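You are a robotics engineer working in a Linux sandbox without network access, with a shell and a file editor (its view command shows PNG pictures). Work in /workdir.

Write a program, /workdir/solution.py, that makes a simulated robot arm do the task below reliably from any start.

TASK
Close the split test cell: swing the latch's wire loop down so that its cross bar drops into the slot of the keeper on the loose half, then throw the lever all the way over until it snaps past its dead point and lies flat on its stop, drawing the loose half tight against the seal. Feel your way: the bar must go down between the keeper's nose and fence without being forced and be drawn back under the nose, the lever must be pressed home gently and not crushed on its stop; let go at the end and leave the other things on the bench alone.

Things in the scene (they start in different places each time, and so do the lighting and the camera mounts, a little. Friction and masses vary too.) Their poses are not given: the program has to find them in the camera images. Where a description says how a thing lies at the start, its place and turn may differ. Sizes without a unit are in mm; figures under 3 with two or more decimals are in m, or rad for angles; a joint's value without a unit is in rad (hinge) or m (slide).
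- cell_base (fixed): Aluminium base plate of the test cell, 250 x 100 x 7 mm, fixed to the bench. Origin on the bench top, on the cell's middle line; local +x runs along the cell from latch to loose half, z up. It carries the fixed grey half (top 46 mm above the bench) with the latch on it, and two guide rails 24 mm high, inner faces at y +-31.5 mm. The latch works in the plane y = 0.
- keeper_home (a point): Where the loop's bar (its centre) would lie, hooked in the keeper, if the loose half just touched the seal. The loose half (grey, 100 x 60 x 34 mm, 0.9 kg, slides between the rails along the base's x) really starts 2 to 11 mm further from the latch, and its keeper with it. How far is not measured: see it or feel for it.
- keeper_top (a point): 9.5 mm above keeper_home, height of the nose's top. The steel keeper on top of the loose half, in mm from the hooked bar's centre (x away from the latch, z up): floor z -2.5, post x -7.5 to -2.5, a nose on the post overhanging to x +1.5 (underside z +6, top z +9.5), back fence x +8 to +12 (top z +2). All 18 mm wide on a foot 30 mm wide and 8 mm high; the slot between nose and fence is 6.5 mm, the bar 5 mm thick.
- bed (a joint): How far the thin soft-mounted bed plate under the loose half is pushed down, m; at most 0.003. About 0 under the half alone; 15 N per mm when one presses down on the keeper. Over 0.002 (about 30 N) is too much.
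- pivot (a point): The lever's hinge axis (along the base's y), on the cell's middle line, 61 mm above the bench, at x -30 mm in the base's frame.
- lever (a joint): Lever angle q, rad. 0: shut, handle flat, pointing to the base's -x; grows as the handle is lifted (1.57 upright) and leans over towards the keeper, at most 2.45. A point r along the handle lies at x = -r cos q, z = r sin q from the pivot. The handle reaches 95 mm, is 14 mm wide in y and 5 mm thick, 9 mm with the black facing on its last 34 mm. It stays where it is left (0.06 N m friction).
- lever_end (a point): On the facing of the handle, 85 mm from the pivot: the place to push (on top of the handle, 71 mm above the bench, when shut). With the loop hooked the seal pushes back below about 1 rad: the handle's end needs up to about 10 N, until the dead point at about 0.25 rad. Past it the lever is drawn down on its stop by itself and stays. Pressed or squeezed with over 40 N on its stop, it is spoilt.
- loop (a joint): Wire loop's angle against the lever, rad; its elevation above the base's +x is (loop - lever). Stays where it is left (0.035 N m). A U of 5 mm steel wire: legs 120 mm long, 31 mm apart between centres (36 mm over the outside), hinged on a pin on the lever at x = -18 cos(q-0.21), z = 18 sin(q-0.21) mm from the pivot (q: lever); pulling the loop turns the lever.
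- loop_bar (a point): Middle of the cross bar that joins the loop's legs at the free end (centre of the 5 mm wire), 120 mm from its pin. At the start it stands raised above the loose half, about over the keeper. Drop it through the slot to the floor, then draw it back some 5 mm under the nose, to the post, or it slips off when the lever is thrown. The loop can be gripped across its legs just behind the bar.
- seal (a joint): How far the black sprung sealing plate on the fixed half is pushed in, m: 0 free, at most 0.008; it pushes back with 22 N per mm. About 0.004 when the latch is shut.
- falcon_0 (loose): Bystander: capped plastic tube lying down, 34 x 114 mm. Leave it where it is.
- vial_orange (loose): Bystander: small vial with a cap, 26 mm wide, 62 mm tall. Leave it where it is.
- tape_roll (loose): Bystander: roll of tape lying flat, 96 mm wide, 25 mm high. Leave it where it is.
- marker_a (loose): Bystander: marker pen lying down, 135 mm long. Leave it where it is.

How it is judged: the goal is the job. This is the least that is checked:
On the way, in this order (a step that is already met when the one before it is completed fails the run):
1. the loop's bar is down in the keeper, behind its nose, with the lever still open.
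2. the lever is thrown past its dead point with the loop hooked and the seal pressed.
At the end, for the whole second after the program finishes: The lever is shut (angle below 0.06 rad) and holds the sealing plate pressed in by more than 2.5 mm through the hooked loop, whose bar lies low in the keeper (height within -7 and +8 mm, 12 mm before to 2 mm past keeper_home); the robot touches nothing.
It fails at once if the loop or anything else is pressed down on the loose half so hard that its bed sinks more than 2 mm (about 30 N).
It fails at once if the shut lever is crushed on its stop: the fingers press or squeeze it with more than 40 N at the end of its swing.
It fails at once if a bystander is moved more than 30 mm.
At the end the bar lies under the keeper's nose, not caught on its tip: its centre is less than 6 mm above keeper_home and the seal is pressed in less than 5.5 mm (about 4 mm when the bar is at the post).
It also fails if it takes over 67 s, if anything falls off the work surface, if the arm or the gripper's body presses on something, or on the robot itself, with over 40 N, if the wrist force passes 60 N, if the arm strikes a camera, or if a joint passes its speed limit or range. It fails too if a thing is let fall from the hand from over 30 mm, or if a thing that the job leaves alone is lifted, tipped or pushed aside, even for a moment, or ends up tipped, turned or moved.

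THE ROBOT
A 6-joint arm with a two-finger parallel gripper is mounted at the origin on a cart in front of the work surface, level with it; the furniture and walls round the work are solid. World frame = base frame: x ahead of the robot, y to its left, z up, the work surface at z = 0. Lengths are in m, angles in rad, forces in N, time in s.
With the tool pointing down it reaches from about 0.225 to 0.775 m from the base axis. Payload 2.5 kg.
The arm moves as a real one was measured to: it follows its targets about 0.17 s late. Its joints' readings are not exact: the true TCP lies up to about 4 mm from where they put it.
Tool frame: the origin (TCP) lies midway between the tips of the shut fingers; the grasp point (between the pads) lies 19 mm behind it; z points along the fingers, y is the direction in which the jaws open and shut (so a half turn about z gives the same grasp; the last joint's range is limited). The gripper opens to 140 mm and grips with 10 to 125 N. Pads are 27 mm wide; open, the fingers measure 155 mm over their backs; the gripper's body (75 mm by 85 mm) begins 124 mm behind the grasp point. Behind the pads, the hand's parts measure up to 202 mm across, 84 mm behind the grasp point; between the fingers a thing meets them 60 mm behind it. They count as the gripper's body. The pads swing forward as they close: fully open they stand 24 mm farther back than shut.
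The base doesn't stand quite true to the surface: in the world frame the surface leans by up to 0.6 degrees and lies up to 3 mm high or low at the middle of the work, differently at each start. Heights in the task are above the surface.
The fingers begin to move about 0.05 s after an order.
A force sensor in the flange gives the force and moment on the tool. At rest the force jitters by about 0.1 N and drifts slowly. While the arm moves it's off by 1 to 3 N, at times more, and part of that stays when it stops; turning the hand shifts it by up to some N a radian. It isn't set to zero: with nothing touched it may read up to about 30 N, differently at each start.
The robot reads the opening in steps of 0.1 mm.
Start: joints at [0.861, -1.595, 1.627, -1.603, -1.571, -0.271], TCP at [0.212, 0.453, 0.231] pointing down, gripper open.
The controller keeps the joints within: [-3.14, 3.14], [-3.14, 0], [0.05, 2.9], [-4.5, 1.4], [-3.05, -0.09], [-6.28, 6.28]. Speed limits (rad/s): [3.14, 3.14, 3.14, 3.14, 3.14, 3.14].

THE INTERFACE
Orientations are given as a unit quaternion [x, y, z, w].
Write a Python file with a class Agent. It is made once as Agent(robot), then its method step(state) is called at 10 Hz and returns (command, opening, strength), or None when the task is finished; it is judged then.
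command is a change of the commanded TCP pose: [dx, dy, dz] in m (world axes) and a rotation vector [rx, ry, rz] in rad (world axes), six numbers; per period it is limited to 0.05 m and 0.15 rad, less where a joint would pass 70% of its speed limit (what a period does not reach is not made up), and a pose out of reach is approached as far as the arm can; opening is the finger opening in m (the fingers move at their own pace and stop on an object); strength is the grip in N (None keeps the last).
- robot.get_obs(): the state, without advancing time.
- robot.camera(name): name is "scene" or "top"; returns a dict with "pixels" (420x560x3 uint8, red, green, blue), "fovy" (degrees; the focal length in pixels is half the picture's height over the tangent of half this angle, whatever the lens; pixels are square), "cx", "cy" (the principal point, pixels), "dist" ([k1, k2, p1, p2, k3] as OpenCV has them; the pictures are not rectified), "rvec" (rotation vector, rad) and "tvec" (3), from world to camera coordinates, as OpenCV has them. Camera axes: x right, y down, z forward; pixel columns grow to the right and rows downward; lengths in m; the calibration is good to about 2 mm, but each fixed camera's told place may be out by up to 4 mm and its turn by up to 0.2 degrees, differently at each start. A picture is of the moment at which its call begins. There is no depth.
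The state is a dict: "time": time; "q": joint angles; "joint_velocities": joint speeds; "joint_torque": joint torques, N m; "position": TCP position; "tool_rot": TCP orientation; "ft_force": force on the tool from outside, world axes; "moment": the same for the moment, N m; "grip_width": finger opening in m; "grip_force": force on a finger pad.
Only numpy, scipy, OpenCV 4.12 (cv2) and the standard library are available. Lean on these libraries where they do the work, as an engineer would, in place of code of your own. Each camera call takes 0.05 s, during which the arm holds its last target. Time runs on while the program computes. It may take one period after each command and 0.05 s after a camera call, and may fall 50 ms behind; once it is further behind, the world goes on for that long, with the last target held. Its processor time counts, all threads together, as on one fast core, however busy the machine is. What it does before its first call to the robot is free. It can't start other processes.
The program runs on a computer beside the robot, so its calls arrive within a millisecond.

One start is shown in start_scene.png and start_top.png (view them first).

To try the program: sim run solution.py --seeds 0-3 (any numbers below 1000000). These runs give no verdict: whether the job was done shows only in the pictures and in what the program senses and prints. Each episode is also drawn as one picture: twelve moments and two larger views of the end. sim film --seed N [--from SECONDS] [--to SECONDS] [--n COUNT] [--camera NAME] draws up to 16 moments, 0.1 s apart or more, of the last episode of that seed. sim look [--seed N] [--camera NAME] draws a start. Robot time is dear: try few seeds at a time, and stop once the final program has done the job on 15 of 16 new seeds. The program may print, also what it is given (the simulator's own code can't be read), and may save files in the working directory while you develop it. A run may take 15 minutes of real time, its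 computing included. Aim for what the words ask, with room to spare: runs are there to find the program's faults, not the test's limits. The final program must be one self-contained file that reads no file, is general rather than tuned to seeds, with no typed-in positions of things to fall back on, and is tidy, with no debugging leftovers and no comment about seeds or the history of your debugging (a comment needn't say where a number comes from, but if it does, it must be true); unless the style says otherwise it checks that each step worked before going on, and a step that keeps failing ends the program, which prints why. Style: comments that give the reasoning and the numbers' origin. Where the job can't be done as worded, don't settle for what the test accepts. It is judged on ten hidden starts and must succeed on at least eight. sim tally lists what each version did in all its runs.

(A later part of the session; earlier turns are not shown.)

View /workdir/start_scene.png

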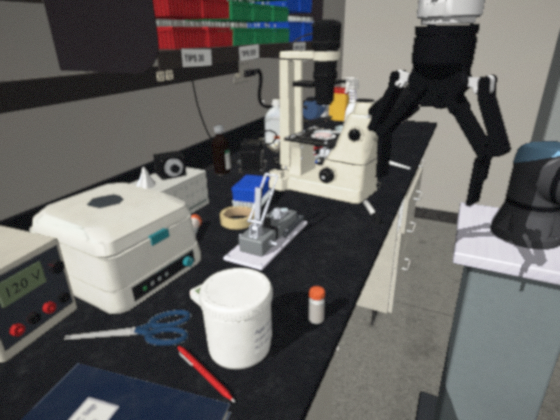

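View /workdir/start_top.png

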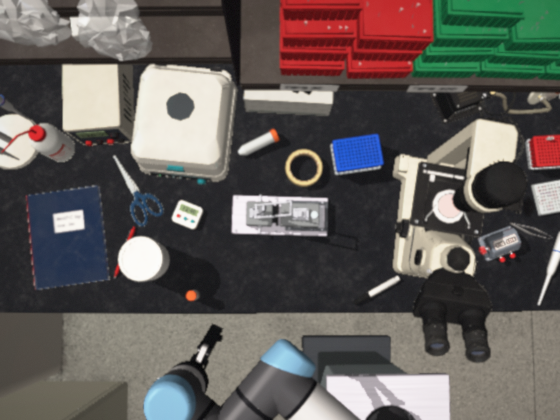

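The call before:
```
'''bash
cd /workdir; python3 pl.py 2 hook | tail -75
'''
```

```text
hook/hook         27.4 c  62.2  1.0  55.4 -0.17 p  61.5  1.1  56.3 f  -4.9  0.2  0.5 w 33.7 g 33 b  9.03  3.39
hook/hook         27.5 c  62.2  1.0  55.1 -0.18 p  61.5  1.1  56.0 f  -5.1  0.2  0.6 w 33.7 g 33 b  9.02  2.99
hook/hook         27.6 c  62.2  1.0  54.7 -0.18 p  61.5  1.1  55.7 f  -4.9  0.3  0.8 w 33.7 g 33 b  9.03  2.60
hook/hook         27.7 c  62.2  1.0  54.4 -0.18 p  61.5  1.1  55.3 f  -4.8  0.1  0.9 w 33.7 g 33 b  9.04  2.20
hook/hook         27.8 c  62.2  1.0  54.1 -0.19 p  61.5  1.1  55.0 f  -4.9  0.7  1.3 w 33.7 g 33 b  9.03  1.80
hook/hook         27.9 c  62.2  1.0  53.8 -0.19 p  61.4  1.1  54.7 f  -5.2  0.7  1.0 w 33.7 g 33 b  9.02  1.40
hook/hook         28.0 c  62.2  1.0  53.5 -0.19 p  61.4  1.1  54.4 f  -4.8  0.8  1.4 w 33.7 g 33 b  9.04  1.01
hook/hook         28.1 c  62.2  1.0  53.2 -0.20 p  61.4  1.1  54.1 f  -4.7  0.3  3.6 w 33.7 g 33 b  9.04  0.62
hook/hook         28.2 c  62.2  1.0  53.5 -0.19 p  61.4  1.2  54.0 f  -4.8 -0.9  6.1 w 33.7 g 33 b  9.05  0.42
hook/hook         28.3 c  62.2  1.0  54.2 -0.18 p  61.5  1.2  53.9 f  -4.4 -1.5  8.1 w 33.7 g 33 b  9.07  0.38
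hook/hook         28.4 c  62.2  1.0  54.9 -0.18 p  61.4  1.2  54.0 f  -4.7 -1.5  6.3 w 33.7 g 33 b  9.02  0.65
hook/hook         28.5 c  62.2  1.0  55.2 -0.17 p  61.5  1.1  54.2 f  -4.3  0.4  1.0 w 33.7 g 33 b  9.07  1.09
hook/hook         28.6 c  62.2  1.0  55.2 -0.17 p  61.6  1.1  54.6 f  -3.5  0.5  0.4 w 33.7 g 33 b  9.19  1.61
hook/hook         28.7 c  62.2  1.0  55.2 -0.17 p  61.7  1.1  55.1 f  -3.1  0.4 -0.0 w 33.7 g 33 b  9.29  2.03
hook/hook         28.8 c  61.8  1.0  55.2 -0.17 p  61.7  1.1  55.2 f  -2.8  0.7 -0.1 w 33.7 g 33 b  9.35  2.21
hook/hook         28.9 c  61.4  1.0  55.2 -0.17 p  61.7  1.1  55.3 f  -2.4  1.0  0.0 w 33.7 g 33 b  9.37  2.26
hook/hook         29.0 c  61.0  1.0  55.2 -0.17 p  61.7  1.1  55.3 f  -1.2  0.8  0.3 w 33.7 g 33 b  9.35  2.28
hook/hook         29.1 c  60.6  1.0  55.2 -0.17 p  61.6  1.1  55.3 f   0.6  0.7 -0.5 w 33.7 g 33 b  9.34  2.29
hook/hook         29.2 c  60.2  1.0  55.2 -0.17 p  61.5  1.1  55.3 f   3.1  0.8 -0.7 w 33.7 g 33 b  9.35  2.30
hook/hook         29.3 c  59.8  1.0  55.2 -0.17 p  61.4  1.1  55.3 f   5.0  0.3 -0.7 w 33.7 g 33 b  9.34  2.32
hook/hook         29.4 c  59.4  1.0  55.1 -0.17 p  61.2  1.1  55.3 f   5.7  0.4 -0.5 w 33.7 g 33 b  9.22  2.34
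hook/hook         29.5 c  59.0  1.0  55.1 -0.17 p  60.9  1.1  55.3 f   6.0  0.7 -0.2 w 33.7 g 33 b  8.85  2.35
hook/hook         29.6 c  58.6  1.0  55.1 -0.17 p  60.5  1.1  55.3 f   6.3  0.5  0.1 w 33.7 g 33 b  8.46  2.35
hook/hook         29.7 c  58.2  1.0  55.1 -0.17 p  60.1  1.1  55.3 f   5.8 -0.1 -0.1 w 33.7 g 33 b  8.03  2.36
hook/hook         29.8 c  57.8  1.0  55.1 -0.17 p  59.7  1.1  55.3 f   5.8 -0.4 -0.0 w 33.7 g 33 b  7.62  2.36
hook/hook         29.9 c  57.4  1.0  55.0 -0.17 p  59.2  1.1  55.3 f   6.0 -0.4 -0.1 w 33.7 g 33 b  7.22  2.37
hook/hook         30.0 c  57.0  1.0  55.0 -0.17 p  58.8  1.1  55.3 f   5.8 -0.5  0.1 w 33.7 g 33 b  6.80  2.38
hook/hook         30.1 c  56.6  1.0  55.0 -0.17 p  58.4  1.1  55.2 f   5.8 -0.6  0.1 w 33.7 g 33 b  6.39  2.38
hook/hook         30.2 c  56.3  1.0  55.0 -0.16 p  58.0  1.1  55.2 f   5.3 -0.4  0.3 w 33.7 g 33 b  5.95  2.39
hook/hook         30.3 c  55.9  1.0  54.9 -0.16 p  57.6  1.1  55.2 f   5.4 -0.9  0.4 w 33.7 g 33 b  5.54  2.39
hook/hook         30.4 c  55.5  1.0  54.9 -0.16 p  57.2  1.1  55.1 f   5.5  0.1  0.5 w 33.7 g 33 b  5.14  2.40
hook/hook         30.5 c  55.1  1.0  54.8 -0.16 p  56.8  1.1  55.1 f   4.9 -0.1  0.4 w 33.7 g 33 b  4.70  2.40
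hook/hook         30.6 c  54.7  1.0  54.8 -0.16 p  56.4  1.1  55.1 f   5.8  0.1  0.6 w 33.7 g 33 b  4.33  2.41
hook/hook         30.7 c  54.3  1.0  54.7 -0.16 p  56.2  1.1  55.1 f   6.3 -0.5  0.7 w 33.7 g 33 b  4.16  2.44
hook/hook         30.8 c  53.9  1.0  54.7 -0.15 p  55.8  1.1  55.0 f   6.9 -0.4  1.2 w 33.7 g 33 b  3.79  2.45
hook/hook         30.9 c  55.7  1.0  54.9 -0.16 p  55.4  1.1  55.0 f   6.9 -0.3  1.2 w 33.7 g 33 b  3.37  2.46
hook/hook         31.0 c  55.7  1.0  54.9 -0.16 p  55.2  1.1  55.0 f   6.1 -0.3  0.8 w 33.7 g 33 b  3.11  2.24
hook/hook         31.1 c  55.7  1.0  54.9 -0.16 p  55.3  1.1  55.0 f   1.4 -0.1  0.7 w 33.7 g 33 b  3.06  2.26
hook/hook         31.2 c  55.7  1.0  54.9 -0.16 p  55.4  1.1  55.0 f  -0.6 -0.4  0.5 w 33.7 g 33 b  3.06  2.27
hook/hook         31.3 c  55.7  1.0  54.9 -0.16 p  55.4  1.1  55.0 f  -1.1  0.2 -0.0 w 33.7 g 33 b  3.07  2.28
hook/hook         31.4 c  55.7  1.0  54.9 -0.16 p  55.4  1.1  55.0 f  -0.8  0.2  0.4 w 33.7 g 33 b  3.08  2.28
hook/hook         31.5 c  55.7  1.0  55.1 -0.16 p  55.4  1.1  55.0 f  -1.1  0.1  0.5 w 33.7 g 33 b  3.07  2.29
hook/hook         31.6 c  55.7  1.0  55.4 -0.16 p  55.4  1.1  55.0 f  -1.2  0.2  0.5 w 33.7 g 33 b  3.03  2.36
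hook/hook         31.7 c  55.7  1.0  55.6 -0.15 p  55.4  1.1  55.1 f  -1.3 -0.4  0.5 w 33.7 g 33 b  3.05  2.55
hook/hook         31.8 c  55.7  1.0  55.8 -0.15 p  55.5  1.1  55.3 f  -1.3 -0.1  0.4 w 33.7 g 33 b  3.08  2.82
hook/hook         31.9 c  55.7  1.0  56.1 -0.15 p  55.5  1.1  55.6 f  -0.9  0.0 -0.0 w 33.7 g 33 b  3.13  3.11
hook/hook         32.0 c  55.7  1.0  56.3 -0.15 p  55.5  1.1  55.8 f  -0.6 -0.3 -0.0 w 33.7 g 33 b  3.18  3.41
hook/hook         32.1 c  55.7  1.0  56.5 -0.14 p  55.6  1.1  56.0 f  -0.1 -0.3  0.0 w 33.7 g 33 b  3.24  3.71
hook/hook         32.2 c  55.7  1.0  56.7 -0.14 p  55.6  1.1  56.2 f   0.3 -0.5  0.4 w 33.7 g 33 b  3.29  4.00
hook/hook         32.3 c  55.8  1.0  57.0 -0.14 p  55.7  1.1  56.5 f   0.3 -0.2  0.1 w 33.7 g 33 b  3.33  4.30
hook/hook         32.4 c  55.7  1.0  56.7 -0.14 p  55.7  1.0  56.6 f  -0.0  0.8 -3.5 w 33.7 g 33 b  3.33  4.50
hook/hook         32.5 c  55.7  1.0  55.9 -0.15 p  55.7  1.0  56.6 f   0.6  1.4 -5.4 w 33.7 g 32 b  3.37  4.45
hook/hook         32.6 c  55.7  1.0  55.2 -0.16 p  55.7  1.0  56.6 f   0.8  0.4 -2.1 w 33.7 g 33 b  3.43  4.16
hook/hook         32.7 c  55.7  1.0  54.9 -0.16 p  55.7  1.1  56.3 f   0.4 -1.4  1.3 w 33.7 g 33 b  3.39  3.68
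hook/send         32.8 c  55.3  1.0  54.9 -0.16 p  55.6  1.1  55.7 f  -1.1 -0.6  0.9 w 33.7 g 33 b  3.22  3.01
hook/send         32.9 c  54.9  1.0  54.8 -0.16 p  55.5  1.1  55.3 f  -1.1 -0.4  1.5 w 33.7 g 33 b  3.11  2.60
hook/send         33.0 c  54.5  1.0  54.8 -0.16 p  55.3  1.1  55.1 f   0.7 -0.3  1.1 w 33.7 g 33 b  3.06  2.45
hook/send         33.1 c  54.1  1.0  54.7 -0.16 p  55.2  1.1  55.0 f   2.7 -0.7  1.2 w 33.7 g 33 b  3.04  2.41
hook/send         33.2 c  53.7  1.0  54.7 -0.15 p  55.2  1.1  55.0 f   4.4 -1.2  1.6 w 33.7 g 33 b  3.02  2.43
hook/send         33.3 c  53.3  1.0  54.6 -0.15 p  55.1  1.1  55.0 f   6.5 -1.5  2.2 w 33.7 g 33 b  3.01  2.46
hook/send         33.4 c  52.9  1.0  54.6 -0.15 p  54.8  1.1  54.9 f   6.5 -1.7  2.2 w 33.7 g 33 b  2.73  2.49
hook/send         33.5 c  52.5  1.0  54.5 -0.15 p  54.4  1.1  54.9 f   5.9 -2.1  1.7 w 33.7 g 33 b  2.31  2.50
hook/send         33.6 c  52.1  1.0  54.4 -0.14 p  54.0  1.1  54.8 f   6.9 -1.9  2.4 w 33.7 g 33 b  1.93  2.51
hook/send         33.7 c  51.7  1.0  54.3 -0.14 p  53.6  1.1  54.8 f   6.4 -1.9  2.2 w 33.7 g 33 b  1.49  2.52
hook/send         33.8 c  51.4  1.0  54.3 -0.14 p  53.2  1.1  54.7 f   6.1 -1.5  2.0 w 33.7 g 33 b  1.06  2.53
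hook/send         33.9 c  51.0  1.0  54.2 -0.13 p  52.8  1.1  54.6 f   6.2 -1.9  2.6 w 33.7 g 33 b  0.64  2.54
hook/send         34.0 c  50.6  1.0  54.1 -0.13 p  52.4  1.1  54.6 f   6.4 -1.2  1.7 w 33.7 g 33 b  0.23  2.55
hook/send         34.1 c  50.2  1.0  54.0 -0.13 p  52.2  1.1  54.5 f   8.2 -2.0  3.1 w 33.7 g 33 b  0.07  2.60
hook/send         34.2 c  49.8  1.0  53.9 -0.12 p  52.0  1.1  54.5 f   9.8 -2.5  4.0 w 33.7 g 33 b -0.04  2.66
hook/send         34.3 c  49.4  1.0  53.8 -0.12 p  51.9  1.1  54.4 f  11.2 -3.2  4.7 w 33.7 g 33 b -0.15  2.72
hook/send         34.4 c  49.1  1.0  53.6 -0.11 p  51.7  1.1  54.4 f  13.0 -3.4  5.8 w 33.7 g 33 b -0.26  2.79
hook/send         34.5 c  52.3  1.0  54.4 -0.14 p  51.6  1.2  54.3 f  14.3 -3.8  6.6 w 33.7 g 33 b -0.36  2.87
hook/rest         34.6 c  52.3  1.0  54.4 -0.14 p  51.6  1.1  54.3 f  13.0 -3.8  6.3 w 33.7 g 33 b -0.28  2.04
hook/rest         34.7 c  52.3  1.0  54.4 -0.14 p  51.8  1.1  54.4 f   4.2 -1.7  1.7 w 33.7 g 33 b -0.34  2.15
hook/rest         34.8 c  52.3  1.0  54.4 -0.14 p  52.0  1.1  54.5 f   0.2 -0.5  0.6 w 33.7 g 33 b -0.37  2.19
```

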